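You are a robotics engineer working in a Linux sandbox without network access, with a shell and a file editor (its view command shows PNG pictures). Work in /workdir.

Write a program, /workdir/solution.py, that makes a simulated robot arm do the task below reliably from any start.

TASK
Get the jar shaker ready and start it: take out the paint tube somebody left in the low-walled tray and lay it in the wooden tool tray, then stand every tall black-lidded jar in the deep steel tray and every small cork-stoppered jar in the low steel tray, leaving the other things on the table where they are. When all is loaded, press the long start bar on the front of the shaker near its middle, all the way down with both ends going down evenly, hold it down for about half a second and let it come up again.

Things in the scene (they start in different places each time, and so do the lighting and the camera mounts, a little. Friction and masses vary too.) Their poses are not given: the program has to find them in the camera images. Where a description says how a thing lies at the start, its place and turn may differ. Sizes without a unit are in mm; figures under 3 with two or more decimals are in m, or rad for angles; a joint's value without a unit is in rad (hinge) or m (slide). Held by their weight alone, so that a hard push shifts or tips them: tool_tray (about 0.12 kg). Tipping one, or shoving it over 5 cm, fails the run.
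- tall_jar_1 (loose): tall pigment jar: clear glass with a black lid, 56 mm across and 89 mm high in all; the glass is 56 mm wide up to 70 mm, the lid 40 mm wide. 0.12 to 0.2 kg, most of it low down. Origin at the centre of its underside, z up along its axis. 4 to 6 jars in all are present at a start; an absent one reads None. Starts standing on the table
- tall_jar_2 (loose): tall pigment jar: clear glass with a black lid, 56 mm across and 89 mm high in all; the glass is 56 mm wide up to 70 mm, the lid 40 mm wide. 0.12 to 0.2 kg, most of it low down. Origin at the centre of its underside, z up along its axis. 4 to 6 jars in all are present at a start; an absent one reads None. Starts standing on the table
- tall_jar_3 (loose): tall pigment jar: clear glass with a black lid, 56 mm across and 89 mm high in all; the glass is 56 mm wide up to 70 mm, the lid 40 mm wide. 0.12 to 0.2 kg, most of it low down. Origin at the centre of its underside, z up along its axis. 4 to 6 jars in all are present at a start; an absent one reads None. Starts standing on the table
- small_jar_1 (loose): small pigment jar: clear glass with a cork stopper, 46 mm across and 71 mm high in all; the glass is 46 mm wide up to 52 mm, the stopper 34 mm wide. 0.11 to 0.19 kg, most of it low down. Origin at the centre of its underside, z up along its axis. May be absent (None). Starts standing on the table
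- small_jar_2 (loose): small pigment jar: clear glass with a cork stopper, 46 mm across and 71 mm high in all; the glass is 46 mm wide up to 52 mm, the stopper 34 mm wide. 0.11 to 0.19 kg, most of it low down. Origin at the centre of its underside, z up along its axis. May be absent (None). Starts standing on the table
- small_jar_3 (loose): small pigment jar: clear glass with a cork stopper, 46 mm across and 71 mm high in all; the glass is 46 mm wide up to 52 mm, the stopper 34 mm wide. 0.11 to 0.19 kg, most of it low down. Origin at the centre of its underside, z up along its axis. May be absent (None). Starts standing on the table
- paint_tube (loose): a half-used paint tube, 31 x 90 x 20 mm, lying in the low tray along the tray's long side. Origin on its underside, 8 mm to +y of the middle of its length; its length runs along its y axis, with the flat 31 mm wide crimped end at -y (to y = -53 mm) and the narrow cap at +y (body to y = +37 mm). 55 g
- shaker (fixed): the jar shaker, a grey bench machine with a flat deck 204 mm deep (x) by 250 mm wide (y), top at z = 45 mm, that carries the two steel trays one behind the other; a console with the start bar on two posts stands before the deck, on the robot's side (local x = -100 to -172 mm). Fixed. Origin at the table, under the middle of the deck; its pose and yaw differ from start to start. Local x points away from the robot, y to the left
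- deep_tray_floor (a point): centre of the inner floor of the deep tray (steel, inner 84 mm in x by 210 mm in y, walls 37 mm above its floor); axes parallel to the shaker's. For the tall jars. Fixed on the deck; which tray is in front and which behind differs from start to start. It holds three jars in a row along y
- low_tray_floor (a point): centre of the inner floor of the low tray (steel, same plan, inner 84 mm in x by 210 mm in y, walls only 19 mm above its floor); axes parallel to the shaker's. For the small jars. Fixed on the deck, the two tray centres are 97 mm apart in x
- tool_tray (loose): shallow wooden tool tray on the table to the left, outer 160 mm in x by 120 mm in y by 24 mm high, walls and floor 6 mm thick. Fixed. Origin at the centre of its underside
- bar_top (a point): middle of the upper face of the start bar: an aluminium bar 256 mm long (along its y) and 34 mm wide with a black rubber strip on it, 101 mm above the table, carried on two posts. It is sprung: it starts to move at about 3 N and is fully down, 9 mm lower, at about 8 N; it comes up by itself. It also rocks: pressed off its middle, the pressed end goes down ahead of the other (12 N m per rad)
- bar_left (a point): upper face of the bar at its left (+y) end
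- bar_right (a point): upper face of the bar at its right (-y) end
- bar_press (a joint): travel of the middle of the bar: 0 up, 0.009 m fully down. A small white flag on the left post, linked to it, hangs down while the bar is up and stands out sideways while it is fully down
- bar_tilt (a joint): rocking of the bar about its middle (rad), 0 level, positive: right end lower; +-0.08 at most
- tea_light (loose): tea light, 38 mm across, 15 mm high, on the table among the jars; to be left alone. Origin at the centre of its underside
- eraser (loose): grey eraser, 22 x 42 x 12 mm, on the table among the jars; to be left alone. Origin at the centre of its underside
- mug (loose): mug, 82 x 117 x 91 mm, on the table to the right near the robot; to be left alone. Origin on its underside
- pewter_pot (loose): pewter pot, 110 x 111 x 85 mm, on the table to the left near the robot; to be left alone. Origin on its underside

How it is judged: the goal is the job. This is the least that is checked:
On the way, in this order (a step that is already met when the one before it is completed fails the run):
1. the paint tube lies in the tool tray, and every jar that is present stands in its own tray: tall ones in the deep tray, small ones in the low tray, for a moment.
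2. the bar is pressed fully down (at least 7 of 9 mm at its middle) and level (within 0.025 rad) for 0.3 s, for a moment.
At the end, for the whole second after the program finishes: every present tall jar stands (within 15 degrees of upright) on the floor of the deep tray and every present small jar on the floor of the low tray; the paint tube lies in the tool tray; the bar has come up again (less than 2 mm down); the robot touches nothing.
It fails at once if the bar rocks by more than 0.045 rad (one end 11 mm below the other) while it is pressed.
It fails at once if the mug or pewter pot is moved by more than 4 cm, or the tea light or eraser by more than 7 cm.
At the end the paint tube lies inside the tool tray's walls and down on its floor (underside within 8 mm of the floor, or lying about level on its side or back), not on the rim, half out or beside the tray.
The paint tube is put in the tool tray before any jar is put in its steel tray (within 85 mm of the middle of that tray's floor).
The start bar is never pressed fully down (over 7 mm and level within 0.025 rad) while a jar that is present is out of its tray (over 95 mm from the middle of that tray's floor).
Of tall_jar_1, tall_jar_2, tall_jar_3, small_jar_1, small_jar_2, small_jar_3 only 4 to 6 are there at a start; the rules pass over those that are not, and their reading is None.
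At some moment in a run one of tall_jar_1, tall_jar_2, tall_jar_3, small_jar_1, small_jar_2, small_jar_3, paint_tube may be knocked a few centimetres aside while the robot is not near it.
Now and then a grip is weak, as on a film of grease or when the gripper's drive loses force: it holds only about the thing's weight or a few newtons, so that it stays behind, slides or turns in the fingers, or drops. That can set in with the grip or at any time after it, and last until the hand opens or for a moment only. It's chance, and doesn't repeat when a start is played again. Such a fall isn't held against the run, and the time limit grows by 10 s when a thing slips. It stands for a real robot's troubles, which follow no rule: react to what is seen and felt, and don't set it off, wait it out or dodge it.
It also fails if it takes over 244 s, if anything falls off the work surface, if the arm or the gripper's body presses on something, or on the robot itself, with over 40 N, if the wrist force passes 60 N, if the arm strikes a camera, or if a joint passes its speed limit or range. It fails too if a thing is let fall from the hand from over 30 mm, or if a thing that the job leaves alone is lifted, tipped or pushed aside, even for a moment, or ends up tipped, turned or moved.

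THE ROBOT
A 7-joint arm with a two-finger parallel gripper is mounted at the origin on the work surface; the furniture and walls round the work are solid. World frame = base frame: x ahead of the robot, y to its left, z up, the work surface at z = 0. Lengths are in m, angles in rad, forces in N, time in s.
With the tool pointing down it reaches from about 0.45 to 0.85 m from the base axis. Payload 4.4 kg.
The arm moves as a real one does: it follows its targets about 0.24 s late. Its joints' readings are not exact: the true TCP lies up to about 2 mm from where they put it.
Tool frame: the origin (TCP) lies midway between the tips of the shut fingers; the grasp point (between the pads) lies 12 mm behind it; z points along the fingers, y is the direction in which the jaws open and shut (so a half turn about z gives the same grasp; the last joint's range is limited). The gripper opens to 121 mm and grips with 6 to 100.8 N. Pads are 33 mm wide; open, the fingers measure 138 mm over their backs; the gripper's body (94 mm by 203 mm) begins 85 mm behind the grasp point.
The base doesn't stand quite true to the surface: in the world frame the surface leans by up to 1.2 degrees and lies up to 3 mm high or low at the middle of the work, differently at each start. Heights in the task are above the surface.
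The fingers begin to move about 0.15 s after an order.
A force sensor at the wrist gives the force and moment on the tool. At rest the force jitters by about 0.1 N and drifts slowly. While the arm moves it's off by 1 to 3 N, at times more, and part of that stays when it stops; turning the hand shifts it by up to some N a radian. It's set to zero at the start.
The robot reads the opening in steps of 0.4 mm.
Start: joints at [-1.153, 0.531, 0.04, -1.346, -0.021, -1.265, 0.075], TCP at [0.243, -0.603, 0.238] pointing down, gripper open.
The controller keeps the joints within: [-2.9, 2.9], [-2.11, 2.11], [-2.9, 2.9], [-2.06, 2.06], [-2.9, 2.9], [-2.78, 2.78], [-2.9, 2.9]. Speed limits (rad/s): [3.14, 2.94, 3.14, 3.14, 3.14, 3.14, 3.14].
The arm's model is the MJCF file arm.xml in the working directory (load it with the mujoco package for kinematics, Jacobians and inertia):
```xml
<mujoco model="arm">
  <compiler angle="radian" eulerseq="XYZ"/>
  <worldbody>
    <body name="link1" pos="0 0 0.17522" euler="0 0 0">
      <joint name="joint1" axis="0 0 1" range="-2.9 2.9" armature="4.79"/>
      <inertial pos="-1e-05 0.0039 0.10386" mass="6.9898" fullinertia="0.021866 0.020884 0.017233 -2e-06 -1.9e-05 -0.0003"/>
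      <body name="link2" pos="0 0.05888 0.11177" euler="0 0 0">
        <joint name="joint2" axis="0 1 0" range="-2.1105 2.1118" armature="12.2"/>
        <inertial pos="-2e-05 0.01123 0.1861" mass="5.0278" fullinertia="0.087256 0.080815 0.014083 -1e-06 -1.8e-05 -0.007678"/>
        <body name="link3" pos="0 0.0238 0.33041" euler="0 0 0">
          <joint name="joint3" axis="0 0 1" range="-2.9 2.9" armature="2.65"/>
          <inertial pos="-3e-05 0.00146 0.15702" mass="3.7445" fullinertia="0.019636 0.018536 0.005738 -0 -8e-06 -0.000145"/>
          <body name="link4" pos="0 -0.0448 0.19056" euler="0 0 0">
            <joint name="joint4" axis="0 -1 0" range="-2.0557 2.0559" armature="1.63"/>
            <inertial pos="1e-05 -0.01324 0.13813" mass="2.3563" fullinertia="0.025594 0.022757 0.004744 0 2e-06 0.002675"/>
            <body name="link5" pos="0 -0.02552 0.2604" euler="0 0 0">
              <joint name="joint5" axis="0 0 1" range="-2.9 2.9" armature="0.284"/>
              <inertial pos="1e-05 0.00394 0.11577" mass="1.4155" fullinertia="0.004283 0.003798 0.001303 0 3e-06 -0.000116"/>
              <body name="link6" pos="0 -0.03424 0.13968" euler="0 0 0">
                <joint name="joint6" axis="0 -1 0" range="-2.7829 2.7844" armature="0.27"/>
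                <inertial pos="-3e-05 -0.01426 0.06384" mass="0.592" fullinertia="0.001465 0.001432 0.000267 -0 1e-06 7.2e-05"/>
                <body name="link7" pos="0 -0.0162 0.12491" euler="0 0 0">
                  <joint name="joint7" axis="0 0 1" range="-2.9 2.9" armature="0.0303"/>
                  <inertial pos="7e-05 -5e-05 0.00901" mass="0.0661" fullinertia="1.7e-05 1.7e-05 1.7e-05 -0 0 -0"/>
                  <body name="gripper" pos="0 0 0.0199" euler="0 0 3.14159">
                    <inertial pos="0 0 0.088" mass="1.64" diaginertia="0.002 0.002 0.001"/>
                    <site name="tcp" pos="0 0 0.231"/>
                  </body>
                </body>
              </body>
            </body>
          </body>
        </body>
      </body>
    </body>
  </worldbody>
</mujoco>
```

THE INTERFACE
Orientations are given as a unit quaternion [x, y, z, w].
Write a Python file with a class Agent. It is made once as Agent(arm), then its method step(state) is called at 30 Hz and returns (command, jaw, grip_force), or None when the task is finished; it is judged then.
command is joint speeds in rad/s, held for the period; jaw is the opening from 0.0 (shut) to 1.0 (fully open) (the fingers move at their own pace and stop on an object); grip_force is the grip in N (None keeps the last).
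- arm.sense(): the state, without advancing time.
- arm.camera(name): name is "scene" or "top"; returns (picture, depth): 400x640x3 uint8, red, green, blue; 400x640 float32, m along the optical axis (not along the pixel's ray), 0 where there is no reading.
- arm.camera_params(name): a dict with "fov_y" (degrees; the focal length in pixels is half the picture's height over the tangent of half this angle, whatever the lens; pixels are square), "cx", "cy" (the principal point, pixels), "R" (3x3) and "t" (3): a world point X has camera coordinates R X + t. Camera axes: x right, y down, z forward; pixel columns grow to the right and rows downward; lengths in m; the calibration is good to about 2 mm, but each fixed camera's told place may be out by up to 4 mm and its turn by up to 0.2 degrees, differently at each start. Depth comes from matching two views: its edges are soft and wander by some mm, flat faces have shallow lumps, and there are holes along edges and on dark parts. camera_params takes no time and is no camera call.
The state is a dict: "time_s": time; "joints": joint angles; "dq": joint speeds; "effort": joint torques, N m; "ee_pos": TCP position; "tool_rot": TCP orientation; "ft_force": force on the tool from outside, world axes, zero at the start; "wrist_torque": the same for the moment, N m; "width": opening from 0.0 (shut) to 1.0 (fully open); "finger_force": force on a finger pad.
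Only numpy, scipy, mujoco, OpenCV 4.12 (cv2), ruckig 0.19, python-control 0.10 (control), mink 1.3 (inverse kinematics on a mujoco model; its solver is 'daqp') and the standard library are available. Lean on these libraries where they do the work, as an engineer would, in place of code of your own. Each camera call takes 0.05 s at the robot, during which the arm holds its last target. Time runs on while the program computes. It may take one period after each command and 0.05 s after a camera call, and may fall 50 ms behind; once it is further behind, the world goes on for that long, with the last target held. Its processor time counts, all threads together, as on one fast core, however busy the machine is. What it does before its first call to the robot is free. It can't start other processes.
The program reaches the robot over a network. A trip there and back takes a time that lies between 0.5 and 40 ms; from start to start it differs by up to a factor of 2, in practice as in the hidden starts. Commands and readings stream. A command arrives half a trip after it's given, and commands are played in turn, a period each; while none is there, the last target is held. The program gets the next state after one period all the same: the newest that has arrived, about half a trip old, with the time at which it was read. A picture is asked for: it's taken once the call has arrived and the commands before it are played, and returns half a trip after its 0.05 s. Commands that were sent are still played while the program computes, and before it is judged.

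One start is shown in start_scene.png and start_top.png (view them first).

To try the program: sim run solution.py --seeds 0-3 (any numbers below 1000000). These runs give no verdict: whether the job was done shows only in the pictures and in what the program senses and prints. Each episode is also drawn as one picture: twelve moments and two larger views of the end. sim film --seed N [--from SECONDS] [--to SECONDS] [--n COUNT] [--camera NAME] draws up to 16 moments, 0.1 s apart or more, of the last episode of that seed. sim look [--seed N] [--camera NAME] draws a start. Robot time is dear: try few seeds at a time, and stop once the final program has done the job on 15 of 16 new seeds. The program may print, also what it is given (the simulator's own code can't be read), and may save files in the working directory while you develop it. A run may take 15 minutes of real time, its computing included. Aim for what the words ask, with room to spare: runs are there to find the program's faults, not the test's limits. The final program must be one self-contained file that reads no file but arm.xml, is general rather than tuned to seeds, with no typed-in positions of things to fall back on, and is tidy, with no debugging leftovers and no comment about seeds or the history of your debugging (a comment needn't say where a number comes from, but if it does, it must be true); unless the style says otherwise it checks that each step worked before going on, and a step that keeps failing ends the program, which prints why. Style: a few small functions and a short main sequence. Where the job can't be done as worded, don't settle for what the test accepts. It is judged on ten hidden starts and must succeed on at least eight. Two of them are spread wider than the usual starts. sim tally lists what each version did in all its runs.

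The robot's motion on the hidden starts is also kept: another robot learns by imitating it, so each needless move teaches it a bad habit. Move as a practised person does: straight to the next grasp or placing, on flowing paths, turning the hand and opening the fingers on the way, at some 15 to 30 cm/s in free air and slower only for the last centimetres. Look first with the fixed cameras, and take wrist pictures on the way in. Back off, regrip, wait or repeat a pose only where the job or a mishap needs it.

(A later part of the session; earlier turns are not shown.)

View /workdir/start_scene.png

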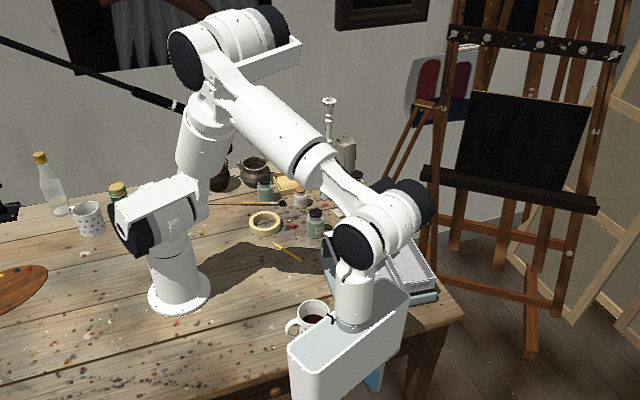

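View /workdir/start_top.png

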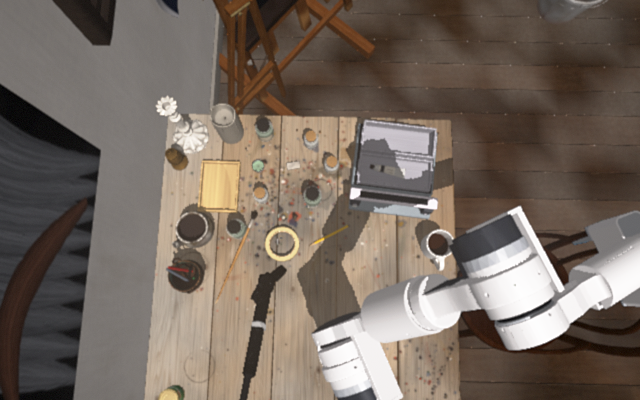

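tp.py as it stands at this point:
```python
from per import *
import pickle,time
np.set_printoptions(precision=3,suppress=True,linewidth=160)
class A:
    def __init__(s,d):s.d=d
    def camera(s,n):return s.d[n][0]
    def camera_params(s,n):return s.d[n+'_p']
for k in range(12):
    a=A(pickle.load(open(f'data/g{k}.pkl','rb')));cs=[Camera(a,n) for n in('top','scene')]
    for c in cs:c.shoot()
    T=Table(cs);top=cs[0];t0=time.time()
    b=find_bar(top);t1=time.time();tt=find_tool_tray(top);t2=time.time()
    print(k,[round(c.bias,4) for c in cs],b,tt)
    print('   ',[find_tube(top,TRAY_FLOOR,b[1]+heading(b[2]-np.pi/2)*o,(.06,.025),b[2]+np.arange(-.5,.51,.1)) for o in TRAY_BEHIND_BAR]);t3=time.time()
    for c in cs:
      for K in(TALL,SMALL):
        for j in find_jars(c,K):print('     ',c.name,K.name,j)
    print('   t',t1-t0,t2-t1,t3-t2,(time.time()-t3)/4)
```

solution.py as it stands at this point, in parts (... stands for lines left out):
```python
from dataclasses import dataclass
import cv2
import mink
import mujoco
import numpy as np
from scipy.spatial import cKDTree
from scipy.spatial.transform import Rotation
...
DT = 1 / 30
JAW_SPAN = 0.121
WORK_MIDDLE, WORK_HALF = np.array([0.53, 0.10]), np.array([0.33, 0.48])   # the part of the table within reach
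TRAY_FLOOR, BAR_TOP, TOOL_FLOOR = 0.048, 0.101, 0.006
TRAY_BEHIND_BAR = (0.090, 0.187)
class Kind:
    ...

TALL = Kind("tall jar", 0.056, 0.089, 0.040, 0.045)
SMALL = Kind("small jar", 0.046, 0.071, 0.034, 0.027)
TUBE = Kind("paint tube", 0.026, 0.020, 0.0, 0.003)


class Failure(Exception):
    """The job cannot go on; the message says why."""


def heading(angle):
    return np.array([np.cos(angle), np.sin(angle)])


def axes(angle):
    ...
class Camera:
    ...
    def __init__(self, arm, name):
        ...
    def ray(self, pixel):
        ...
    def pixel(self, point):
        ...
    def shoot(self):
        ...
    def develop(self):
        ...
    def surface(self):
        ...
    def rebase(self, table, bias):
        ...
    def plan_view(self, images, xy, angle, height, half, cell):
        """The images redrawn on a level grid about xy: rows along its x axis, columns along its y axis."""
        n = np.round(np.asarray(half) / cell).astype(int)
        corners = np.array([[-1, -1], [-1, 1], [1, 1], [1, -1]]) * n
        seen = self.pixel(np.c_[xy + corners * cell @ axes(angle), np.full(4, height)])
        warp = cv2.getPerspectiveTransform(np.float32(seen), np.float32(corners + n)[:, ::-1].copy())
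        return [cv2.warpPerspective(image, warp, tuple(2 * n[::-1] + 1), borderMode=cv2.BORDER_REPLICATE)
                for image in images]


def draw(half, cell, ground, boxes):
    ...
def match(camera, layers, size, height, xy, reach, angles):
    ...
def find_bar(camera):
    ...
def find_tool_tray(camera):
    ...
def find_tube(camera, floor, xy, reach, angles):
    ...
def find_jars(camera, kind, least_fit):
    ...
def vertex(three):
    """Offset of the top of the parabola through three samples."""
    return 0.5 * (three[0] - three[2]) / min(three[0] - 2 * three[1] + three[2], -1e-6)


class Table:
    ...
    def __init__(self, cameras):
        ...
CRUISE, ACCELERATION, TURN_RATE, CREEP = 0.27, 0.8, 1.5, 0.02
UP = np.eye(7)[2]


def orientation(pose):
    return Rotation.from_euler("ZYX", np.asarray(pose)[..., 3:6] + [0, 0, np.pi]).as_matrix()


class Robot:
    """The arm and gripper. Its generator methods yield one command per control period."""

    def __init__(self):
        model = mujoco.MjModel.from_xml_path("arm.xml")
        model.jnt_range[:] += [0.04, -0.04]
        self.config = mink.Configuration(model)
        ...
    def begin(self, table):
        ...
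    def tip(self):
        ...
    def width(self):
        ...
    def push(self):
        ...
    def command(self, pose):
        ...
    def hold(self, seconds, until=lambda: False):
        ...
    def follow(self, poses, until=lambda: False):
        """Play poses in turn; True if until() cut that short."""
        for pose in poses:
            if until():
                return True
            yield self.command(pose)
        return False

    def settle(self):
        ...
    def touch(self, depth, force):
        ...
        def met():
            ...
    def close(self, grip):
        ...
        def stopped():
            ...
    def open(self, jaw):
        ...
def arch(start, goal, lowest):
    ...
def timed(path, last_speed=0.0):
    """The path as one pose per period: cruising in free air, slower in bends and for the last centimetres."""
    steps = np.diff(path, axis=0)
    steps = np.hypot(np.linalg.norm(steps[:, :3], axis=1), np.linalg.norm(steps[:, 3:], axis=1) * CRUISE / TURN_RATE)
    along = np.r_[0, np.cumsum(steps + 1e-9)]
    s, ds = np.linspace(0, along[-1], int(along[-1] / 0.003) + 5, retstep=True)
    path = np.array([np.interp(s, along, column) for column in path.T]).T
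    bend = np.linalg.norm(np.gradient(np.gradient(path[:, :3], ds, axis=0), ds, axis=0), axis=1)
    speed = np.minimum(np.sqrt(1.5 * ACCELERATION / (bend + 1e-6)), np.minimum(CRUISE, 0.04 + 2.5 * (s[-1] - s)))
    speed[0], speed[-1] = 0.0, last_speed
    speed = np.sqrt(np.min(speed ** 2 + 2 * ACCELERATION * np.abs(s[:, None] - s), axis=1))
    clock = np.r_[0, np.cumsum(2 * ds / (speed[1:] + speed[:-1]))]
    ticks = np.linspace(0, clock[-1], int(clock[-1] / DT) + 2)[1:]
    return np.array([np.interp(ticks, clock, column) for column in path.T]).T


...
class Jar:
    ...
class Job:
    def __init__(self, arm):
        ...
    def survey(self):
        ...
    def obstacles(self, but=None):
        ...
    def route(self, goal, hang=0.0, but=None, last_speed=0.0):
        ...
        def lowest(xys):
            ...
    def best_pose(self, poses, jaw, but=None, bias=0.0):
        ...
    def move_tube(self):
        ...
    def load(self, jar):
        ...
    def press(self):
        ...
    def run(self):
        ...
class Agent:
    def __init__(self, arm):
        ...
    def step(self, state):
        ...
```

```bash
cd /workdir; cat > solution.py <<'E'
"""Clear the paint tube out of the jar shaker, load the jars and press the start bar.

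The top camera surveys the table. The scene camera, which sees under the hand, checks things on
the way to them and after they are put down. Heights are found by touch. All positions are in the
table frame: the world frame tipped so that z = 0 is the surface.
"""
from dataclasses import dataclass

import cv2
import mink
import mujoco
import numpy as np
from scipy.optimize import linear_sum_assignment
from scipy.spatial import cKDTree
from scipy.spatial.transform import Rotation

cv2.setNumThreads(1)

DT = 1 / 30
WORK_MIDDLE, WORK_HALF = np.array([0.53, 0.10]), np.array([0.33, 0.48])   # the searched part of the table
TRAY_FLOOR, TOOL_FLOOR, BAR_TOP, BAR_TRAVEL = 0.051, 0.006, 0.101, 0.009
TRAY_HALF, TOOL_HALF = np.array([0.042, 0.105]), np.array([0.074, 0.054])   # inner half sizes
TRAYS_BEHIND_BAR = (0.090, 0.187)
SLOTS = {0: [], 1: [0.0], 2: [-0.042, 0.042], 3: [-0.066, 0.0, 0.066]}      # by number of jars, far end first
JAW_SPAN, FINGER, GRIP = 0.121, 0.0085, 22.0
CRUISE, ACCELERATION, TURN_RATE, CREEP = 0.27, 0.8, 1.5, 0.010
TRIES = 6


@dataclass(frozen=True)
class Kind:
    name: str
    width: float    # where it is gripped
    height: float
    lid: float      # diameter of the lid or stopper
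    grip: float     # height of the fingertips above its underside
    wall: float     # height of the walls of the tray it goes in


TALL = Kind("tall jar", 0.056, 0.089, 0.040, 0.044, 0.037)
SMALL = Kind("small jar", 0.046, 0.071, 0.034, 0.026, 0.019)
TUBE = Kind("paint tube", 0.024, 0.020, 0.0, 0.0, 0.018)


@dataclass(eq=False)
class Thing:
    kind: Kind
    at: np.ndarray          # under its middle
    lying: float = None     # direction of its cap or lid; None for a standing jar
    seen: bool = True       # seen since the hand last dealt with it
    lost: bool = False      # it may be anywhere
    tries: int = 0


class Failure(Exception):
    """The job cannot go on; the message says why."""


def heading(angle):
    return np.array([np.cos(angle), np.sin(angle)])


def axes(angle):
    """Rows are the x and y axes of a level frame turned by angle."""
    return np.array([heading(angle), heading(angle + np.pi / 2)])


def apart(a, b):
    return np.linalg.norm(a[..., :2] - b[..., :2], axis=-1)


# ---------------------------------------------------------------- seeing

class Camera:
    """A fixed camera and its latest picture."""

    def __init__(self, arm, name):
        self.arm, self.name = arm, name
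        params = arm.camera_params(name)
        self.focal = 200 / np.tan(np.radians(params["fov_y"]) / 2)
        self.centre = np.array([params["cx"], params["cy"]])
        self.R = np.array(params["R"])
        self.eye = -self.R.T @ params["t"]
        self.rays = np.float32(self.ray(np.dstack(np.mgrid[:400, :640][::-1])))
        self.bias = 0.0     # height at which the depth picture shows the surface

    def ray(self, pixel):
        return (pixel - self.centre) / self.focal @ self.R[:2] + self.R[2]

    def shoot(self):
        rgb, depth = self.arm.camera(self.name)
        red, green, blue = cv2.split(np.float32(rgb))
        self.grey = (red + green + blue + 1) / 3
        self.warmth = (red - blue) / (3 * self.grey)
        self.depth = np.where(depth > 0, depth, np.float32("nan"))

    @property
    def height(self):
        return self.rays[..., 2] * self.depth + np.float32(self.eye[2] - self.bias)

    @property
    def cloud(self):
        return self.rays * self.depth[..., None] + self.eye - [0, 0, self.bias]

    def plan_view(self, images, xy, angle, height, half, cell):
        """The images redrawn on a level grid about xy: rows along its x axis, columns along its y axis."""
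        n = np.round(np.asarray(half) / cell).astype(int)
        corners = np.array([[-1, -1], [-1, 1], [1, 1], [1, -1]]) * n
        local = (np.c_[xy + corners * cell @ axes(angle), np.full(4, height)] - self.eye) @ self.R.T
        pixels = local[:, :2] / local[:, 2:] * self.focal + self.centre
        warp = cv2.getPerspectiveTransform(np.float32(pixels), np.float32(np.fliplr(corners + n)).copy())
        return [cv2.warpPerspective(image, warp, tuple(2 * n[::-1] + 1), borderMode=cv2.BORDER_REPLICATE)
                for image in images]


def fit_surface(camera):
    """Slopes of the table, and its height at the middle of the work, as this camera sees them."""
    points = camera.cloud[::2, ::2].reshape(-1, 3) - [*WORK_MIDDLE, 0]
    points = points[(np.abs(points + [0.15, 0, 0]) < [0.35, 0.45, 0.03]).all(1)]
    terms, keep = np.c_[points[:, :2], np.ones(len(points))], slice(None)
    for band in (0.015, 0.010, 0.007, 0.007, 0.007):
        plane = np.linalg.lstsq(terms[keep], points[keep, 2], rcond=None)[0]
        keep = np.abs(terms @ plane - points[:, 2]) < band
    return plane


def level_cameras(cameras):
    """Move the cameras into the table frame; returns that frame's rotation and origin in the world."""
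    planes = np.array([fit_surface(camera) for camera in cameras])
    slope_x, slope_y, height = planes.mean(0)
    height = np.clip(0.3 * height, -0.003, 0.003)   # depth is further out than the surface can be
    rot = Rotation.from_rotvec([slope_y, -slope_x, 0]).as_matrix()
    origin = np.array([*WORK_MIDDLE, height]) - rot @ [*WORK_MIDDLE, 0]
    for camera, plane in zip(cameras, planes):
        camera.R, camera.rays, camera.eye = camera.R @ rot, np.float32(camera.rays @ rot), (camera.eye - origin) @ rot
        camera.bias = plane[2] - height
    return rot, origin


def draw(half, cell, ground, boxes):
    """A soft-edged pattern of (x0, x1, half width, shade) boxes on a plain ground."""
    x, y = np.meshgrid(*[np.arange(-n, n + 1) * cell for n in np.round(np.asarray(half) / cell)], indexing="ij")
    pattern = np.full(x.shape, float(ground))
    for x0, x1, width, shade in boxes:
        inside = np.array([np.minimum(x - x0, x1 - x), width - np.abs(y)])
        pattern += np.clip(inside / 0.005 + 0.5, 0, 1).prod(0) * (shade - pattern)
    return np.float32(pattern)


def match(camera, layers, half, height, xy, reach, angles):
    """Best (score, xy, angle) of a flat pattern within reach of xy. layers pairs images with their
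    drawings; all of them find the pattern and the first then places it finely."""
    def best(layers, cell, xy, reach, angles):
        images = [np.nan_to_num(image) for image, _ in layers]
        patterns = [draw(half, cell, *drawing) for _, drawing in layers]
        found = []
        for angle in angles:
            views = camera.plan_view(images, xy, angle, height, np.add(half, reach), cell)
            fit = np.mean([cv2.matchTemplate(v, p, cv2.TM_CCOEFF_NORMED) for v, p in zip(views, patterns)], 0)
            at = np.unravel_index(fit.argmax(), fit.shape)
            found.append((fit[at], xy + (at - (np.array(fit.shape) - 1) / 2) * cell @ axes(angle), angle))
        return max(found, key=lambda f: f[0])

    score, xy, angle = best(layers, 0.003, xy, reach, angles)
    return score, *best(layers[:1], 0.001, xy, 0.006, angle + np.linspace(-0.06, 0.06, 13))[1:]


def find_bar(camera):
    """The start bar and the direction of its length: a black strip on a bright, high bar."""
    bar = (-0.128, 0.128, 0.017, 1)
    layers = [(camera.grey, (0.4, [bar, (-0.099, 0.099, 0.0085, 0)])), (np.clip(camera.height, 0.06, 0.1), (0, [bar]))]
    angles = np.pi / 2 + np.arange(-0.6, 0.61, 0.06)
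    return match(camera, layers, (0.138, 0.026), BAR_TOP, WORK_MIDDLE, WORK_HALF[::-1], angles)


def find_tool_tray(camera):
    """The tool tray and the direction of its length: a bright, warm rectangle with a rim."""
    plate = (0, [(-0.08, 0.08, 0.06, 1)])
    rim = (0, [(-0.083, 0.083, 0.063, 1), (-0.071, 0.071, 0.051, 0.4)])
    layers = [(camera.grey * camera.warmth, plate), (camera.warmth, plate), (np.clip(camera.height, -0.005, 0.02), rim)]
    return match(camera, layers, (0.095, 0.075), 0.02, WORK_MIDDLE, WORK_HALF, np.arange(-0.8, 0.81, 0.1))


def find_tube(camera, floor, xy, reach, angles):
    """The tube and the direction of its cap: a white body with a dark band and a dark cap."""
    paint = (0.7, [(-0.053, 0.037, 0.011, 1), (0.011, 0.019, 0.010, 0.1), (0.040, 0.053, 0.007, 0)])
    layers = [(camera.grey, paint), (np.clip(camera.height - floor, 0, 0.02), (0, [(-0.035, 0.04, 0.012, 1)]))]
    return match(camera, layers, (0.060, 0.018), floor + 0.014, xy, reach, angles)


def lid_image(camera, kind):
    """An image in which the lids of a kind stand out brightly."""
    return -np.log(np.minimum(camera.grey, 130) + 20) if kind is TALL else np.maximum(camera.warmth, 0.09)


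def find_lying_jar(camera, kind, floor, xy):
    """A toppled jar near xy and the direction of its lid."""
    end, neck = kind.height / 2, kind.height / 2 - 0.016
    layers = [(lid_image(camera, kind), (0, [(neck, end, kind.lid / 2, 1)])),
              (np.clip(camera.height - floor, 0, kind.width), (0, [(-end, end, kind.lid / 2, 0.8), (-end, neck, kind.width / 2, 1)]))]
    return match(camera, layers, (end + 0.015, kind.width / 2 + 0.015), floor + 0.7 * kind.width, xy, 0.02,
                 np.arange(-np.pi, np.pi, 0.1))


def find_standing_jars(camera, kind):
    """Where the standing jars of a kind are, from their lids: discs of the right colour, size and height."""
    radius = 0.53 * kind.lid * camera.focal / np.linalg.norm(camera.eye - [*WORK_MIDDLE, kind.height])
    n = int(radius + 3.5)
    disc = np.float32(np.clip((radius - np.hypot(*np.mgrid[-n:n + 1, -n:n + 1])) / 2 + 0.5, 0, 1))
    fit = np.pad(cv2.matchTemplate(lid_image(camera, kind), disc, cv2.TM_CCOEFF_NORMED), n)
    grey, warmth, height = cv2.blur(camera.grey, (5, 5)), cv2.blur(camera.warmth, (5, 5)), camera.height
    lids = (grey < 90) & (warmth < 0.12) if kind is TALL else (grey > 55) & (warmth > 0.14)
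    lids &= (fit > 0.62) & (fit == cv2.dilate(fit, np.ones((n, n), np.uint8)))
    jars = []
    for row, col in np.argwhere(lids):
        heights = height[row - 3:row + 4, col - 3:col + 4]
        underside = np.nanmedian(heights) + 0.003 - kind.height if np.isfinite(heights).any() else np.inf
        floor = 0.0 if underside < TRAY_FLOOR / 2 else TRAY_FLOOR
        ray = camera.ray(np.array([col + vertex(*fit[row, col - 1:col + 2]), row + vertex(*fit[row - 1:row + 2, col])]))
        lid = camera.eye + ray * (floor + kind.height - 0.007 - camera.eye[2]) / ray[2]
        if abs(underside - floor) < 0.02 and (np.abs(lid[:2] - WORK_MIDDLE) < WORK_HALF).all():
            jars.append((fit[row, col], np.r_[lid[:2], floor]))
    return sorted(jars, key=lambda jar: -jar[0])


def vertex(before, peak, after):
    """Offset of the top of the parabola through three samples."""
    return 0.5 * (before - after) / min(before - 2 * peak + after, -1e-6)


def outline(xy, angle, half, height):
    """Points round a level rectangle."""
    side, ones = np.linspace(-1, 1, 20), np.ones(20)
    square = np.c_[np.r_[side, side, ones, -ones], np.r_[ones, -ones, side, side]]
    return np.c_[xy + square * half @ axes(angle), np.full(80, height)]


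class Scene:
    """What is known about the table, kept up to date from the cameras."""

    def __init__(self, arm):
        self.top, self.side = Camera(arm, "top"), Camera(arm, "scene")
        self.top.shoot()
        self.side.shoot()
        self.frame = level_cameras([self.top, self.side])
        self.floor_error = 0.0      # felt height of the steel trays' floor less the expected one
        self.side_errors = []       # where the scene camera puts a jar less where the top camera does
        for _ in range(3):
            missing = self.survey()
            if not missing:
                return
            self.top.shoot()
        raise Failure(f"cannot make out {missing}")

    def survey(self):
        """Find everything in the top picture; returns what could not be found, if anything."""
        top = self.top
        bar_score, self.bar, along = find_bar(top)
        tool_score, self.tool_tray, self.tool_yaw = find_tool_tray(top)
        self.yaw = along - np.pi / 2
        trays = [self.bar + heading(self.yaw) * behind for behind in TRAYS_BEHIND_BAR]
        tubes = [find_tube(top, TRAY_FLOOR, xy, (0.06, 0.025), along + np.arange(-0.6, 0.61, 0.1)) for xy in trays]
        low = int(tubes[1][0] > tubes[0][0])
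        self.tray = {SMALL: trays[low], TALL: trays[1 - low]}
        self.tube = Thing(TUBE, np.r_[tubes[low][1], TRAY_FLOOR], tubes[low][2])
        self.jars = [Thing(kind, at) for kind in (TALL, SMALL) for at in self.standing(top, kind)[:3]]
        self.map_fixtures()
        found = {"the start bar": bar_score > 0.45, "the tool tray": tool_score > 0.3,
                 "the paint tube": tubes[low][0] > 0.4, "four to six jars": len(self.jars) >= 4}
        return " or ".join(name for name, good in found.items() if not good)

    def map_fixtures(self):
        """Note what stays put: its heights in the top picture, and points on it to keep clear of."""
        self.ground = np.nan_to_num(self.top.height)
        cloud = self.top.cloud
        for jar in self.jars:
            self.ground[apart(cloud, jar.at) < jar.kind.width / 2 + 0.018] = 0
        steady = cv2.morphologyEx(np.nan_to_num(self.top.depth), cv2.MORPH_GRADIENT, np.ones((3, 3))) < 0.05
        points = cloud[steady & (self.ground > 0.012) & (self.ground < 0.3)]
        points = points[(np.abs(points[:, :2] - WORK_MIDDLE) < WORK_HALF + 0.08).all(1)]
        points = points[np.unique(np.round(points / 0.01), axis=0, return_index=True)[1]]
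        rims = [outline(xy, self.yaw, TRAY_HALF, TRAY_FLOOR + kind.wall) for kind, xy in self.tray.items()]
        self.fixtures = np.vstack([points, *rims, outline(self.tool_tray, self.tool_yaw, TOOL_HALF, TOOL_FLOOR + TUBE.wall)])

    def obstacles(self, but=None):
        ring = heading(np.linspace(0, 2 * np.pi, 16, endpoint=False)).T
        return np.vstack([self.fixtures] + [jar.at + np.c_[ring * jar.kind.width / 2, np.full(16, jar.kind.height)]
                                            for jar in self.jars if jar is not but])

    def over_tray(self, at, kind):
        return (np.abs(axes(self.yaw) @ (at[:2] - self.tray[kind])) < TRAY_HALF).all()

    def floor_at(self, at):
        if any(self.over_tray(at, kind) for kind in self.tray):
            return TRAY_FLOOR
        return TOOL_FLOOR if self.over_tool_tray(at[:2]) else 0.0

    def over_tool_tray(self, xy):
        return (np.abs(axes(self.tool_yaw) @ (xy - self.tool_tray)) < TOOL_HALF).all()

    def in_place(self, thing):
        if thing.lost:
            return False
        if thing.kind is TUBE:
            return all(self.over_tool_tray(thing.at[:2] + end * heading(thing.lying)) for end in (-0.05, 0.05))
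        return thing.lying is None and self.over_tray(thing.at, thing.kind)

    def free_slots(self, jar):
        others = [other for other in self.jars if other is not jar]
        slots = [self.tray[jar.kind] + heading(self.yaw + np.pi / 2) * offset
                 for offset in SLOTS[sum(other.kind is jar.kind for other in self.jars)]]
        return [xy for xy in slots if all(apart(xy, other.at) > jar.kind.width + 0.002 for other in others)]

    def standing(self, camera, kind):
        least = 0.72 if kind is TALL and camera is self.top else 0.0
        return [at for score, at in find_standing_jars(camera, kind)
                if score > least and abs(at[2] - self.floor_at(at)) < 0.01]

    def error(self, camera):
        return np.median(self.side_errors, axis=0) if camera is self.side and self.side_errors else np.zeros(3)

    def watch_jars(self, camera):
        """Pair the lids in the camera's picture with the known jars; returns the jars that have moved."""
        moved, error = [], self.error(camera)
        for kind in (TALL, SMALL):
            jars, spots = [jar for jar in self.jars if jar.kind is kind], self.standing(camera, kind)
            gaps = np.array([[apart(jar.at, at - error) for at in spots] for jar in jars]).reshape(len(jars), len(spots))
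            cost = np.where(np.c_[[jar.lost for jar in jars]], 0.05 + 0.05 * gaps, np.minimum(gaps, 0.12))
            for i, j in zip(*linear_sum_assignment(cost)):
                jar, at = jars[i], spots[j]
                if cost[i, j] >= 0.12 or jar.lying is not None and not jar.lost:
                    continue
                slack = 0.018 if at[2] > 0 or camera is self.side and not self.side_errors else 0.011
                if jar.lost or gaps[i, j] > slack:
                    jar.at = at - error
                    moved.append(jar)
                elif camera is self.side and at[2] == 0:
                    self.side_errors.append((at - jar.at) * [1, 1, 0])
                jar.seen, jar.lost, jar.lying = True, False, None
        return moved

    def watch_tube(self, camera):
        """Look for the tube about where it should be; True if it has moved."""
        tube = self.tube
        error = self.error(camera)[:2]
        score, xy, angle = find_tube(camera, tube.at[2], tube.at[:2] + error, (0.06, 0.04),
                                     tube.lying + np.arange(-0.6, 0.61, 0.1))
        print("tube", camera.name, score, xy - error - tube.at[:2], angle - tube.lying)
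        if score < 0.45:
            return False
        shift = np.abs([*axes(tube.lying) @ (xy - error - tube.at[:2]), angle - tube.lying])
        moved = tube.lost or (shift > [0.02, 0.012 if tube.at[2] == TRAY_FLOOR else 0.025, 0.35]).any()
        if moved:
            tube.at, tube.lying = np.r_[xy - error, tube.at[2]], angle
        tube.seen, tube.lost = True, False
        return moved

    def hunt(self, thing):
        """Search the whole top picture for a lost tube or jar, which may have toppled."""
        top = self.top
        top.shoot()
        self.watch_jars(top)
        if not thing.lost:
            return
        if thing.kind is TUBE:
            turns = np.arange(-np.pi, np.pi, 0.12)
            score, xy, angle = max(find_tube(top, 0.002, WORK_MIDDLE, max(WORK_HALF), turns),
                                   find_tube(top, TRAY_FLOOR, (self.tray[TALL] + self.tray[SMALL]) / 2, 0.13, turns),
                                   key=lambda found: found[0])
        else:
            cloud, rise = top.cloud, np.clip(np.nan_to_num(top.height - self.ground), 0, 0.05)
            rise[~((np.abs(cloud[..., :2] - WORK_MIDDLE) < WORK_HALF).all(2) & (top.height < 0.14))] = 0
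            for jar in self.jars:
                rise[(apart(cloud, jar.at) < jar.kind.width / 2 + 0.012) & (not jar.lost)] = 0
            rise = cv2.GaussianBlur(rise, (0, 0), 5)
            xy = np.nanmedian(cloud[rise > 0.8 * rise.max()], axis=0)[:2]
            score, xy, angle = find_lying_jar(top, thing.kind, self.floor_at(xy), xy)
        print("hunt", score, xy, angle)
        if score > 0.45:
            thing.at, thing.lying, thing.seen, thing.lost = np.r_[xy, self.floor_at(xy)], angle, True, False


# ---------------------------------------------------------------- moving
# A pose is (x, y, z, yaw, pitch, roll, swivel): the fingertips, pointing straight down at zero pitch
# and roll with the pads along the yaw, and the angle of joint 3, which swings the elbow aside.

UP = np.eye(7)[2]


def orientation(pose):
    return Rotation.from_euler("ZYX", pose[..., 3:6] + [0, 0, np.pi]).as_matrix()


class Robot:
    """The arm and gripper. Its generator methods yield one command per control period."""

    def __init__(self):
        model = mujoco.MjModel.from_xml_path("arm.xml")
        model.jnt_range[:] += [0.04, -0.04]
        self.config = mink.Configuration(model)
        self.tool = mink.FrameTask("tcp", "site", position_cost=1.0, orientation_cost=0.3)
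        self.elbow = mink.PostureTask(model, cost=[0, 0, 0.003, 0, 0, 0, 0])
        self.limits = [mink.ConfigurationLimit(model, gain=0.3)]
        self.jaw, self.pushes = JAW_SPAN, []

    def sense(self, state):
        self.state = state
        self.width, self.push = state["width"] * JAW_SPAN, state["ft_force"][2]
        self.pushes = self.pushes[-11:] + [self.push]

    def begin(self, rot, origin):
        """Start from where the arm stands, in the given table frame."""
        self.rot, self.origin = rot, origin
        self.config.update(self.state["joints"])
        turn = Rotation.from_matrix(rot.T) * Rotation.from_quat(self.state["tool_rot"]) * Rotation.from_euler("x", np.pi)
        self.pose = self.home = np.r_[self.tip, turn.as_euler("ZYX"), self.state["joints"][2]]

    @property
    def tip(self):
        return (self.state["ee_pos"] - self.origin) @ self.rot

    def bumped(self, force=9.0):
        return self.push - np.median(self.pushes) > force

    def command(self, pose):
        """The command that takes the arm's target to pose within one period."""
        self.pose, before = pose, self.config.q
        turn = mink.SO3.from_matrix(self.rot @ orientation(pose))
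        self.tool.set_target(mink.SE3.from_rotation_and_translation(turn, self.rot @ pose[:3] + self.origin))
        self.elbow.set_target(np.full(7, pose[6]))
        for _ in range(2):
            speeds = mink.solve_ik(self.config, [self.tool, self.elbow], DT, "daqp", 1e-7, limits=self.limits)
            self.config.integrate_inplace(speeds, DT)
        speeds = (self.config.q - before) / DT
        speeds /= max(1.0, np.abs(speeds).max() / 2.4)
        self.config.update(before + speeds * DT)
        return speeds, self.jaw / JAW_SPAN, GRIP

    def follow(self, poses, until=lambda: False):
        """Play poses in turn; True if until() cut that short."""
        for pose in poses:
            if until():
                return True
            yield self.command(pose)
        return False

    def hold(self, seconds, until=lambda: False):
        return (yield from self.follow([self.pose] * round(seconds / DT), until))

    def settle(self):
        yield from self.hold(1.0, lambda: np.linalg.norm(self.tip - self.pose[:3]) < 0.002)

    def creep(self, height, speed, until):
        """Move straight up or down to height at a steady speed; True if until() cut that short."""
        steps = max(1, round(abs(height - self.pose[2]) / speed / DT))
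        return (yield from self.follow(np.linspace(self.pose, self.pose + UP * (height - self.pose[2]), steps + 1)[1:], until))

    def ease_off(self):
        """Draw the target, which runs ahead of the arm, back to just above the fingertips."""
        yield self.command(np.r_[self.tip + [0, 0, 0.001], self.pose[3:]])

    def close(self):
        """Shut the fingers until they stop."""
        self.jaw, widths = 0.0, []
        yield from self.hold(0.25)

        def stopped():
            widths.append(self.width)
            return len(widths) > 3 and widths[-4] - widths[-1] < 0.0006
        yield from self.hold(1.5, stopped)

    def open(self, jaw):
        self.jaw = jaw
        yield from self.hold(1.2, lambda: self.width > jaw - 0.006)


def arch(start, goal, lowest, heights):
    """A path straight up from start, over in one arc and straight down to goal. It stays above
    lowest(xy), and its upright ends reach at least the two heights."""
    t = np.linspace(0, 1, 61)
    share, bulge = t ** 3 * (10 - 15 * t + 6 * t ** 2), 4 * t * (1 - t)
    over = start + np.outer(share, goal - start)
    floor = lowest(over[:, :2])
    leave, arrive = [max(end[2], height, floor[apart(over, end) < 0.05].max()) for end, height in zip((start, goal), heights)]
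    over[:, 2] = leave + (arrive - leave) * share
    rounding = min(0.03, 0.3 * apart(start, goal)) if start[2] < arrive + 0.1 else 0.0
    over[:, 2] += bulge * max(rounding, np.max((floor - over[:, 2])[1:-1] / bulge[1:-1]))
    return np.vstack([start, over, goal])


def timed(path, last_speed=0.0):
    """The path as one pose per period: cruising in free air, slower in bends and for the last centimetres."""
    steps = np.diff(path, axis=0) * np.r_[1, 1, 1, np.full(4, CRUISE / TURN_RATE)]
    along = np.r_[0, np.cumsum(np.linalg.norm(steps, axis=1) + 1e-9)]
    s, ds = np.linspace(0, along[-1], int(along[-1] / 0.003) + 5, retstep=True)
    path = np.array([np.interp(s, along, column) for column in path.T]).T
    bend = np.linalg.norm(np.gradient(np.gradient(path[:, :3], ds, axis=0), ds, axis=0), axis=1)
    speed = np.minimum(np.sqrt(1.5 * ACCELERATION / (bend + 1e-6)), np.minimum(CRUISE, 0.04 + 2.5 * (s[-1] - s)))
    speed[0], speed[-1] = 0.0, last_speed
    speed = np.sqrt(np.min(speed ** 2 + 2 * ACCELERATION * np.abs(s[:, None] - s), axis=1))
    clock = np.r_[0, np.cumsum(2 * ds / (speed[1:] + speed[:-1]))]
    ticks = np.linspace(0, clock[-1], int(clock[-1] / DT) + 2)[1:]
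    return np.array([np.interp(ticks, clock, column) for column in path.T]).T


def route(start, goal, obstacles, hang=0.0, heights=(0.0, 0.0), last_speed=0.0):
    """Timed poses from start to goal that clear the obstacles with a load hanging below the fingertips."""
    tree = cKDTree(obstacles[:, :2])
    lean = np.sin(max(abs(start[4]), abs(goal[4])))

    def lowest(xys):
        under_load, under_body = [np.array([obstacles[near, 2].max(initial=0.0) for near in tree.query_ball_point(xys, r)])
                                  for r in (0.055, 0.11 + 0.1 * lean)]
        return np.maximum(under_load + hang + 0.025, under_body - 0.075 + 0.11 * lean)
    return timed(arch(start, goal, lowest, heights), last_speed)


def best_pose(poses, now, obstacles, jaw, extra_cost=0.0):
    """Of several hand poses, the one with room for the fingers and body, within reach and with least turning."""
    poses = np.array(poses)
    turns = orientation(poses)
    near = (apart(obstacles, poses[0]) < 0.16 + 0.15 * np.abs(poses[:, 4]).max()) & (obstacles[:, 2] > poses[0, 2] - 0.015)
    local = np.float32(obstacles[near] - poses[:, None, :3]) @ np.float32(turns)
    cost = extra_cost + 0.1 * np.abs(poses[:, 3] - now[3]) + 1.5 * np.abs(poses[:, 4:]).sum(1)
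    for half, end in (((0.0165, jaw / 2 + FINGER), 0.0), ((0.047, 0.1015), -0.097)):
        out = np.dstack([np.abs(local[..., :2]) - half, local[..., 2] - end])
        gap = (np.linalg.norm(np.maximum(out, 0), axis=2) + np.minimum(out.max(2), 0)).min(1, initial=1.0)
        cost += (np.maximum(0.025 - gap, 0) / 0.015) ** 2
    stretch = np.linalg.norm(poses[:, :3] - 0.376 * turns[:, :, 2] - [0, 0, 0.287], axis=1)    # shoulder to wrist
    cost += 60 * np.maximum(0.5 - stretch, 0) + 1000 * np.maximum(np.abs(stretch - 0.68) - 0.2, 0)
    cost += 100 * (np.abs(poses[:, 3] - np.arctan2(poses[:, 1], poses[:, 0]) - 0.2) > 2.05)     # last joint's range
    best = cost.argmin()
    # On the left the forearm does the swinging, which keeps the upper arm off the lamp boom there.
    swivel = np.interp(poses[best, 1], [0.1, 0.4, 0.48], [0.0, 1.05, 1.45])
    return np.r_[poses[best], min(swivel, (stretch[best] - 0.51) / 0.09)]


# ---------------------------------------------------------------- choosing grasps and places

def tube_grasp(robot, scene, tube):
    """Across the tube's middle. In a steel tray each finger aims between the tube and the wall."""
    xy, angle, jaw = tube.at[:2] + 0.003 * heading(tube.lying), tube.lying, 0.046
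    for kind, middle in scene.tray.items():
        if scene.over_tray(xy, kind) and abs(np.cos(angle - scene.yaw)) < 0.5:
            offset = (xy - middle) @ heading(scene.yaw)
            near, far = (offset + np.array([-1, 1]) * (TUBE.width / 2 + TRAY_HALF[0] - FINGER)) / 2
            near, far = max(near, offset - jaw / 2), min(far, offset + jaw / 2)
            xy, jaw = xy + ((near + far) / 2 - offset) * heading(scene.yaw), far - near
    poses = [[*xy, tube.at[2] + 0.022, angle + turn * np.pi, 0, roll] for turn in range(-2, 3) for roll in (0, -0.2, 0.2)]
    return best_pose(poses, robot.pose, scene.obstacles(), jaw, 10 * np.abs(poses)[:, 5]), jaw


def jar_grasp(robot, scene, jar):
    """Round the glass from above. The hand only ever leans about the jaws' axis, so the jar stays upright."""
    kind, jaw = jar.kind, jar.kind.width + 0.028
    if jar.lying is None:
        height = jar.at[2] + (TALL.grip if scene.over_tray(jar.at, TALL) else kind.grip)
        poses = np.array([[*jar.at[:2], height, yaw, pitch, 0]
                          for yaw in np.arange(-2.4, 3, 0.15) for pitch in (0, 0.1, -0.1, 0.2, -0.2)])
        extra_cost = 0.1 * np.abs(np.abs(poses[:, 3] - scene.yaw) - np.pi / 2)
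    else:
        # Leaning over the lid end halves the lean needed to stand the jar up.
        xy = jar.at[:2] - 0.002 * heading(jar.lying)
        poses = np.array([[*xy, jar.at[2] + kind.width / 2 - 0.004, jar.lying + turn * np.pi, lean * (-1) ** turn, 0]
                          for turn in range(-2, 3) for lean in np.arange(-0.15, 0.8, 0.1)])
        extra_cost = 4 * (0.8 - poses[:, 4] * np.cos(poses[:, 3] - jar.lying))
    return best_pose(poses, robot.pose, scene.obstacles(jar), jaw, extra_cost), jaw


def tube_place(robot, scene, tube):
    """Along the tool tray, as near its middle as the things round it allow."""
    shifts = np.array([[dx, dy, roll] for dx in (0, -0.008, 0.008) for dy in (0, -0.014, 0.014) for roll in (0, 0.12, 0.24)])
    poses = [[*scene.tool_tray + shift[:2] @ axes(scene.tool_yaw), TOOL_FLOOR, scene.tool_yaw, 0, shift[2]] for shift in shifts]
    return best_pose(poses, robot.pose, scene.obstacles(), 0.03, 20 * np.linalg.norm(shifts[:, :2], axis=1))


def jar_place(robot, scene, jar):
    """In the farthest free slot, with the fingers across the tray."""
    height = TRAY_FLOOR + scene.floor_error + robot.pose[2] - jar.at[2]
    poses = [[*scene.free_slots(jar)[0], height, scene.yaw + side * np.pi / 2, *robot.pose[4:6]] for side in (-1, 1)]
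    return best_pose(poses, robot.pose, scene.obstacles(jar), jar.kind.width)


def upright_place(robot, scene, jar):
    """For a toppled jar: stood up on a clear patch of table near where it lay."""
    side = np.sign(np.cos(robot.pose[3] - jar.lying))
    pitch = side * max(side * robot.pose[4] - np.pi / 2, -1.15)
    obstacles = scene.obstacles(jar)
    spots = np.array([[x, y] for x in np.arange(0.40, 0.63, 0.02) for y in np.arange(-0.1, 0.33, 0.02)])
    room = np.minimum(cKDTree(obstacles[:, :2]).query(spots)[0], 0.08)
    xy = spots[np.argmax(room - 0.05 * apart(spots, jar.at))]
    poses = [[*xy, jar.kind.height / 2, yaw, pitch, 0] for yaw in np.arange(-2.4, 3, 0.15)]
    return best_pose(poses, robot.pose, obstacles, jar.kind.width + 0.03)


# ---------------------------------------------------------------- the job

def set_off(robot, scene, path, jaw, check):
    """Start the empty hand along path, setting the jaws once they are clear. On the way up, look at
    the things to check that are not yet seen in place. Returns the rest of the path, or None if one is amiss."""
    clear = np.argmax((apart(path, robot.pose) > 0.03) | (path[:, 2] == path[:, 2].max()) & (apart(path[-1], robot.pose) <= 0.03))
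    yield from robot.follow(path[:clear])
    robot.jaw = jaw
    if not all(thing.seen for thing in check):
        for _ in range(2):
            scene.side.shoot()
            scene.watch_tube(scene.side) if scene.tube in check else scene.watch_jars(scene.side)
            if all(thing.seen for thing in check):
                break
            yield from robot.settle()
        for thing in check:
            thing.lost = not thing.seen
    return path[clear:] if all(scene.in_place(thing) for thing in check) else None


def still_there(robot, scene, thing):
    """A last look under the hand: is the thing where it was thought to be, with nothing new beside it?"""
    for _ in range(2):
        thing.seen = False
        scene.side.shoot()
        moved = scene.watch_jars(scene.side)
        if thing.kind is TUBE:      # if the hand's shadow hides it, the slow way down is guard enough
            return not scene.watch_tube(scene.side)
        if thing.seen:
            return all(apart(jar.at, thing.at) > 0.11 for jar in moved)
        yield from robot.settle()
    thing.lost = True
    return False


def pick(robot, scene, thing):
    """Go to a thing and grip it; True if it is in the hand."""
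    kind = thing.kind
    grasp, jaw = (tube_grasp if kind is TUBE else jar_grasp)(robot, scene, thing)
    print("pick", kind.name, thing.at, thing.lying, grasp)
    look_height = thing.at[2] + kind.height + 0.035
    path = route(robot.pose, grasp, scene.obstacles(), 0.0, (robot.pose[2] + 0.04 * (robot.pose[2] < 0.06), look_height + 0.005),
                 2 * CREEP if kind is TUBE else 0.0)
    path = yield from set_off(robot, scene, path, jaw, [] if kind is TUBE else [scene.tube])
    if path is None:
        return False
    look = len(path) - np.argmax(path[::-1, 2] > look_height)
    yield from robot.follow(path[:look])
    if (kind is TUBE or thing.lying is None) and not (yield from still_there(robot, scene, thing)):
        print("not there", thing)
        return False
    blocked = yield from robot.follow(path[look:], robot.bumped)
    if kind is TUBE and not blocked:
        met = lambda: robot.bumped(3.0)
        if (yield from robot.creep(thing.at[2] + 0.004, 2 * CREEP, met)) or (yield from robot.creep(thing.at[2] - 0.012, CREEP, met)):
            blocked = robot.tip[2] > thing.at[2] + 0.011
            if not blocked and thing.at[2] == TRAY_FLOOR:
                scene.floor_error = robot.tip[2] - TRAY_FLOOR
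            print("floor", robot.tip)
            yield from robot.ease_off()
    elif blocked:
        yield from robot.ease_off()
    if not blocked:
        yield from robot.settle()
        yield from robot.close()
    print("width", robot.width, blocked)
    thing.lost = blocked or not 0.65 * kind.width < robot.width < kind.width + 0.012
    return not thing.lost


def put(robot, scene, thing):
    """Carry the gripped thing to its place, feel for the floor and let go."""
    kind, gripped, grasp = thing.kind, robot.width, robot.pose
    toppled = kind is not TUBE and thing.lying is not None
    place = (tube_place if kind is TUBE else upright_place if toppled else jar_place)(robot, scene, thing)
    hang = 0.015 if kind is TUBE else kind.height * 0.6 if toppled else grasp[2] - thing.at[2]
    slipped = lambda: robot.width < gripped - (0.012 if kind is TUBE else 0.005)
    above = 0.014 if toppled else 0.007 if kind is TUBE else 0.004
    path = route(grasp, place + UP * above, scene.obstacles(thing), hang, last_speed=CREEP)
    touched = ((yield from robot.follow(path, lambda: slipped() or robot.bumped()))
               or (yield from robot.creep(place[2] - 0.016, CREEP, lambda: slipped() or robot.bumped(3.0))))
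    thing.seen = False
    print("put", touched, robot.tip - place[:3], robot.width, place)
    if slipped() or not touched:
        print(f"The {kind.name} slipped.")
        thing.lost = True
        for jar in scene.jars:
            jar.seen = False
        return
    thing.lost = apart(robot.tip, place) > 0.01
    yield from robot.ease_off()
    thing.at = np.r_[place[:2], scene.floor_at(place)]
    thing.lying = thing.lying + place[3] - grasp[3] if kind is TUBE else None
    robot.jaw = kind.width + (0.024 if toppled else 0.013)
    yield from robot.hold(DT)
    camera = scene.side if kind is TUBE else scene.top
    camera.shoot()
    held, scene.jars = scene.jars, [jar for jar in scene.jars if jar is not thing]
    print("moved", scene.watch_jars(camera))
    scene.jars = held
    yield from robot.open(robot.jaw)


def recover(robot, scene, thing):
    """Find a lost thing: from just above it if possible, else with the arm out of the top camera's way."""
    yield from robot.open(max(robot.jaw, robot.width + 0.012) if robot.width > 0.008 else thing.kind.width + 0.028)
    height = max(robot.pose[2], scene.floor_at(robot.pose) + thing.kind.height + 0.05)
    yield from robot.follow(timed(np.array([robot.pose, robot.pose + UP * (height - robot.pose[2])])))
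    yield from robot.settle()
    scene.side.shoot()
    scene.watch_tube(scene.side) if thing.kind is TUBE else scene.watch_jars(scene.side)
    if thing.lost:
        yield from robot.follow(route(robot.pose, robot.home, scene.obstacles()))
        yield from robot.settle()
    for _ in range(3):
        if not thing.lost:
            return
        scene.hunt(thing)
        yield from robot.hold(0.5 * thing.lost)
    raise Failure(f"cannot find the {thing.kind.name}")


def press(robot, scene):
    """Check the load on the way to the bar, then press it, hold it and let it up; True if that all worked."""
    poses = [[*scene.bar - [0.03 * abs(roll), 0], BAR_TOP + scene.floor_error + 0.005, scene.yaw + side * np.pi / 2, 0, roll]
             for side in (-1, 1) for roll in np.arange(-0.24, 0.25, 0.04)]
    above = best_pose(poses, robot.pose, np.zeros((0, 3)), 0.0)
    path = route(robot.pose, above, scene.obstacles(), last_speed=CREEP)
    path = yield from set_off(robot, scene, path, 0.0, scene.jars)
    if path is None:
        return False
    yield from robot.follow(path)
    yield from robot.hold(0.6, lambda: robot.width < 0.004)
    if not (yield from robot.creep(above[2] - 0.016, CREEP, lambda: robot.bumped(1.8) and robot.tip[2] < above[2] + 0.002)):
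        raise Failure("the start bar is not where it was seen")
    top, rest = robot.tip[2], np.median(robot.pushes)
    down = lambda: robot.push - rest > 10.0
    (yield from robot.creep(top - BAR_TRAVEL, 1.3 * CREEP, down)) or (yield from robot.creep(top - BAR_TRAVEL - 0.004, 0.003, down))
    pressed = down() and top - robot.tip[2] > BAR_TRAVEL - 0.0015
    print("press", top, robot.tip, robot.push - rest, above)
    yield from robot.hold(0.45)
    print("held", robot.tip, robot.push - rest)
    stuck = yield from robot.creep(top + 0.006, 3 * CREEP, lambda: robot.tip[2] < top - 0.002 and robot.push - rest < 0.5)
    yield from robot.follow(timed(np.array([robot.pose, above + UP * 0.04])))
    yield from robot.settle()
    if stuck:
        raise Failure("the start bar stays down")
    return pressed


def next_thing(scene):
    """A lost thing, else the tube, else the jar nearest its tray; None when all are in place."""
    out = [thing for thing in [scene.tube, *scene.jars] if not scene.in_place(thing)]
    if not out or out[0] is scene.tube or any(thing.lost for thing in out):
        return max(out, key=lambda thing: thing.lost, default=None)
    ready = [jar for jar in out if scene.free_slots(jar)]
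    if ready:
        return min(ready, key=lambda jar: apart(jar.at, scene.tray[jar.kind]))
    # A jar that has strayed inside its tray blocks the slots, and has to be put right first.
    strays = [jar for jar in scene.jars if jar.kind is out[0].kind and scene.free_slots(jar)]
    if not strays:
        raise Failure(f"there is no room for the {out[0].kind.name}")
    return max(strays, key=lambda jar: min(apart(jar.at, xy) for xy in scene.free_slots(jar)))


def job(arm, robot):
    scene = robot.scene = Scene(arm)
    robot.begin(*scene.frame)
    for _ in range(TRIES):
        while thing := next_thing(scene):
            if thing.lost:
                yield from recover(robot, scene, thing)
                continue
            thing.tries += 1
            if thing.tries > TRIES:
                raise Failure(f"the {thing.kind.name} is not in place after {TRIES} tries")
            if (yield from pick(robot, scene, thing)):
                yield from put(robot, scene, thing)
        if (yield from press(robot, scene)):
            return
    raise Failure(f"the shaker is not started after {TRIES} tries")


class Agent:
    def __init__(self, arm):
        self.robot = Robot()
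        self.commands = job(arm, self.robot)

    def step(self, state):
        self.robot.sense(state)
        try:
            return next(self.commands, None)
        except Failure as why:
            print("Stopped:", why)
            return None
E
cat > tp.py <<'E'
from solution import *
import solution as S
import pickle,time,sys,glob
np.set_printoptions(precision=3,suppress=True,linewidth=200)
class A:
    def __init__(s,d):s.d=d;s.k=0
    def camera(s,n):return s.d[n][s.k]
    def camera_params(s,n):return s.d[n+'_p']
if __name__=='__main__':
 for k in range(12):
    a=A(pickle.load(open(f'data/g{k}.pkl','rb')));sc=Scene(a);top=sc.top
    print(k,'bar %.2f yaw %.3f tool %.2f'%(find_bar(top)[0],sc.yaw,find_tool_tray(top)[0]),[round(float(find_tube(top,TRAY_FLOOR,sc.tray[K],(.06,.025),sc.yaw+1.57+np.arange(-.6,.61,.1))[0]),2) for K in (SMALL,TALL)],'tabletube %.2f'%find_tube(top,.002,WORK_MIDDLE,.48,np.arange(-3.14,3.14,.12))[0],len(sc.jars),len(sc.fixtures),[[(round(float(s),2),float(p[2])) for s,p in find_standing_jars(top,K)] for K in(TALL,SMALL)], axes(sc.yaw)@(sc.tube.at[:2]-sc.tray[SMALL]))
 log,pics,P=pickle.load(open('runs/e4902e.pkl','rb'))
 a=A({'top':[pics[0][2]],'scene':[pics[1][2]],'top_p':P['top'],'scene_p':P['scene']});sc=Scene(a);print([j.at for j in sc.jars])
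 for t,n,p in pics[2:]:
    a.d['scene']=[p];sc.side.shoot();print(t,[[(round(float(s),2),p) for s,p in find_standing_jars(sc.side,K)] for K in(TALL,SMALL)])
    if t>5: sc.tube.at=np.array([.476,.411,.006]);sc.tube.lying=np.pi-.04
    t0=time.time();sc.watch_tube(sc.side);print(time.time()-t0)
E
python tp.py | sed 's/array//g'
```

```text
0 bar 0.79 yaw -0.140 tool 0.76 [0.62, 0.36] tabletube 0.72 4 6471 [[(0.9, 0.0), (0.89, 0.0)], [(0.91, 0.0), (0.86, 0.0), (0.67, 0.051)]] [-0.004  0.022]
1 bar 0.82 yaw 0.130 tool 0.80 [0.7, 0.36] tabletube 0.73 6 7011 [[(0.89, 0.0), (0.89, 0.0), (0.88, 0.0)], [(0.88, 0.0), (0.88, 0.0), (0.8, 0.0)]] [-0.001 -0.01 ]
2 bar 0.78 yaw 0.020 tool 0.71 [0.76, 0.34] tabletube 0.73 4 6909 [[(0.93, 0.0), (0.91, 0.0), (0.64, 0.0)], [(0.89, 0.0), (0.88, 0.0), (0.68, 0.051)]] [-0.003 -0.003]
3 bar 0.78 yaw -0.110 tool 0.73 [0.74, 0.39] tabletube 0.73 4 6471 [[(0.87, 0.0), (0.86, 0.0)], [(0.74, 0.0), (0.74, 0.0)]] [-0.003 -0.004]
4 bar 0.76 yaw -0.120 tool 0.74 [0.7, 0.37] tabletube 0.73 4 6873 [[(0.9, 0.0), (0.62, 0.0)], [(0.91, 0.0), (0.88, 0.0), (0.87, 0.0), (0.64, 0.051)]] [-0.003 -0.003]
5 bar 0.73 yaw -0.060 tool 0.64 [0.69, 0.31] tabletube 0.72 6 6630 [[(0.89, 0.0), (0.88, 0.0), (0.85, 0.0)], [(0.89, 0.0), (0.8, 0.0), (0.79, 0.0)]] [-0.005 -0.004]
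6 bar 0.72 yaw -0.030 tool 0.75 [0.61, 0.41] tabletube 0.73 6 6894 [[(0.92, 0.0), (0.92, 0.0), (0.91, 0.0)], [(0.89, 0.0), (0.87, 0.0), (0.85, 0.0), (0.81, 0.051)]] [ 0.002 -0.03 ]
7 bar 0.70 yaw -0.070 tool 0.79 [0.73, 0.3] tabletube 0.71 5 6700 [[(0.92, 0.0), (0.89, 0.0)], [(0.9, 0.0), (0.88, 0.0), (0.87, 0.0)]] [-0.003 -0.014]
8 bar 0.70 yaw 0.080 tool 0.50 [0.71, 0.35] tabletube 0.75 5 6282 [[(0.91, 0.0), (0.89, 0.0), (0.89, 0.0)], [(0.88, 0.0), (0.84, 0.0), (0.65, 0.051)]] [-0.002 -0.018]
9 bar 0.70 yaw 0.080 tool 0.76 [0.73, 0.32] tabletube 0.72 4 6880 [[(0.9, 0.0), (0.9, 0.0), (0.89, 0.0)], [(0.85, 0.0)]] [-0.004 -0.03 ]
10 bar 0.76 yaw -0.100 tool 0.76 [0.77, 0.37] tabletube 0.73 5 6786 [[(0.96, 0.0), (0.88, 0.0)], [(0.91, 0.0), (0.86, 0.0), (0.86, 0.0), (0.76, 0.051)]] [-0.004  0.006]
11 bar 0.79 yaw -0.130 tool 0.78 [0.67, 0.32] tabletube 0.72 4 6695 [[(0.87, 0.0), (0.84, 0.0)], [(0.88, 0.0), (0.88, 0.0)]] [0.003 0.009]
[([0.531, 0.15 , 0.   ]), ([0.476, 0.06 , 0.   ]), ([0.614, 0.157, 0.   ]), ([0.565, 0.286, 0.   ])]
3.6583 [[(0.86, ([0.475, 0.067, 0.   ]))], [(0.69, ([0.567, 0.3  , 0.   ]))]]
Traceback (most recent call last):
  File "/workdir/tp.py", line 18, in <module>
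    t0=time.time();sc.watch_tube(sc.side);print(time.time()-t0)
                   ~~~~~~~~~~~~~^^^^^^^^^
  File "/workdir/solution.py", line 346, in watch_tube
    score, xy, angle = find_tube(camera, tube.at[2], tube.at[:2] + error, (0.06, 0.04),
                       ~~~~~~~~~^^^^^^^^^^^^^^^^^^^^^^^^^^^^^^^^^^^^^^^^^^^^^^^^^^^^^^^
  File "/workdir/solution.py", line 188, in find_tube
    return match(camera, layers, (0.060, 0.018), floor + 0.014, xy, reach, angles)
  File "/workdir/solution.py", line 164, in match
    score, xy, angle = best(layers, 0.003, xy, reach, angles)
                       ~~~~^^^^^^^^^^^^^^^^^^^^^^^^^^^^^^^^^^
  File "/workdir/solution.py", line 159, in best
    fit = np.mean([cv2.matchTemplate(v, p, cv2.TM_CCOEFF_NORMED) for v, p in zip(views, patterns)], 0)
                   ~~~~~~~~~~~~~~~~~^^^^^^^^^^^^^^^^^^^^^^^^^^^^
cv2.error: OpenCV(4.12.0) /io/opencv/modules/imgproc/src/templmatch.cpp:1168: error: (-215:Assertion failed) (depth == CV_8U || depth == CV_32F) && type == _templ.type() && _img.dims() <= 2 in function 'matchTemplate'
```

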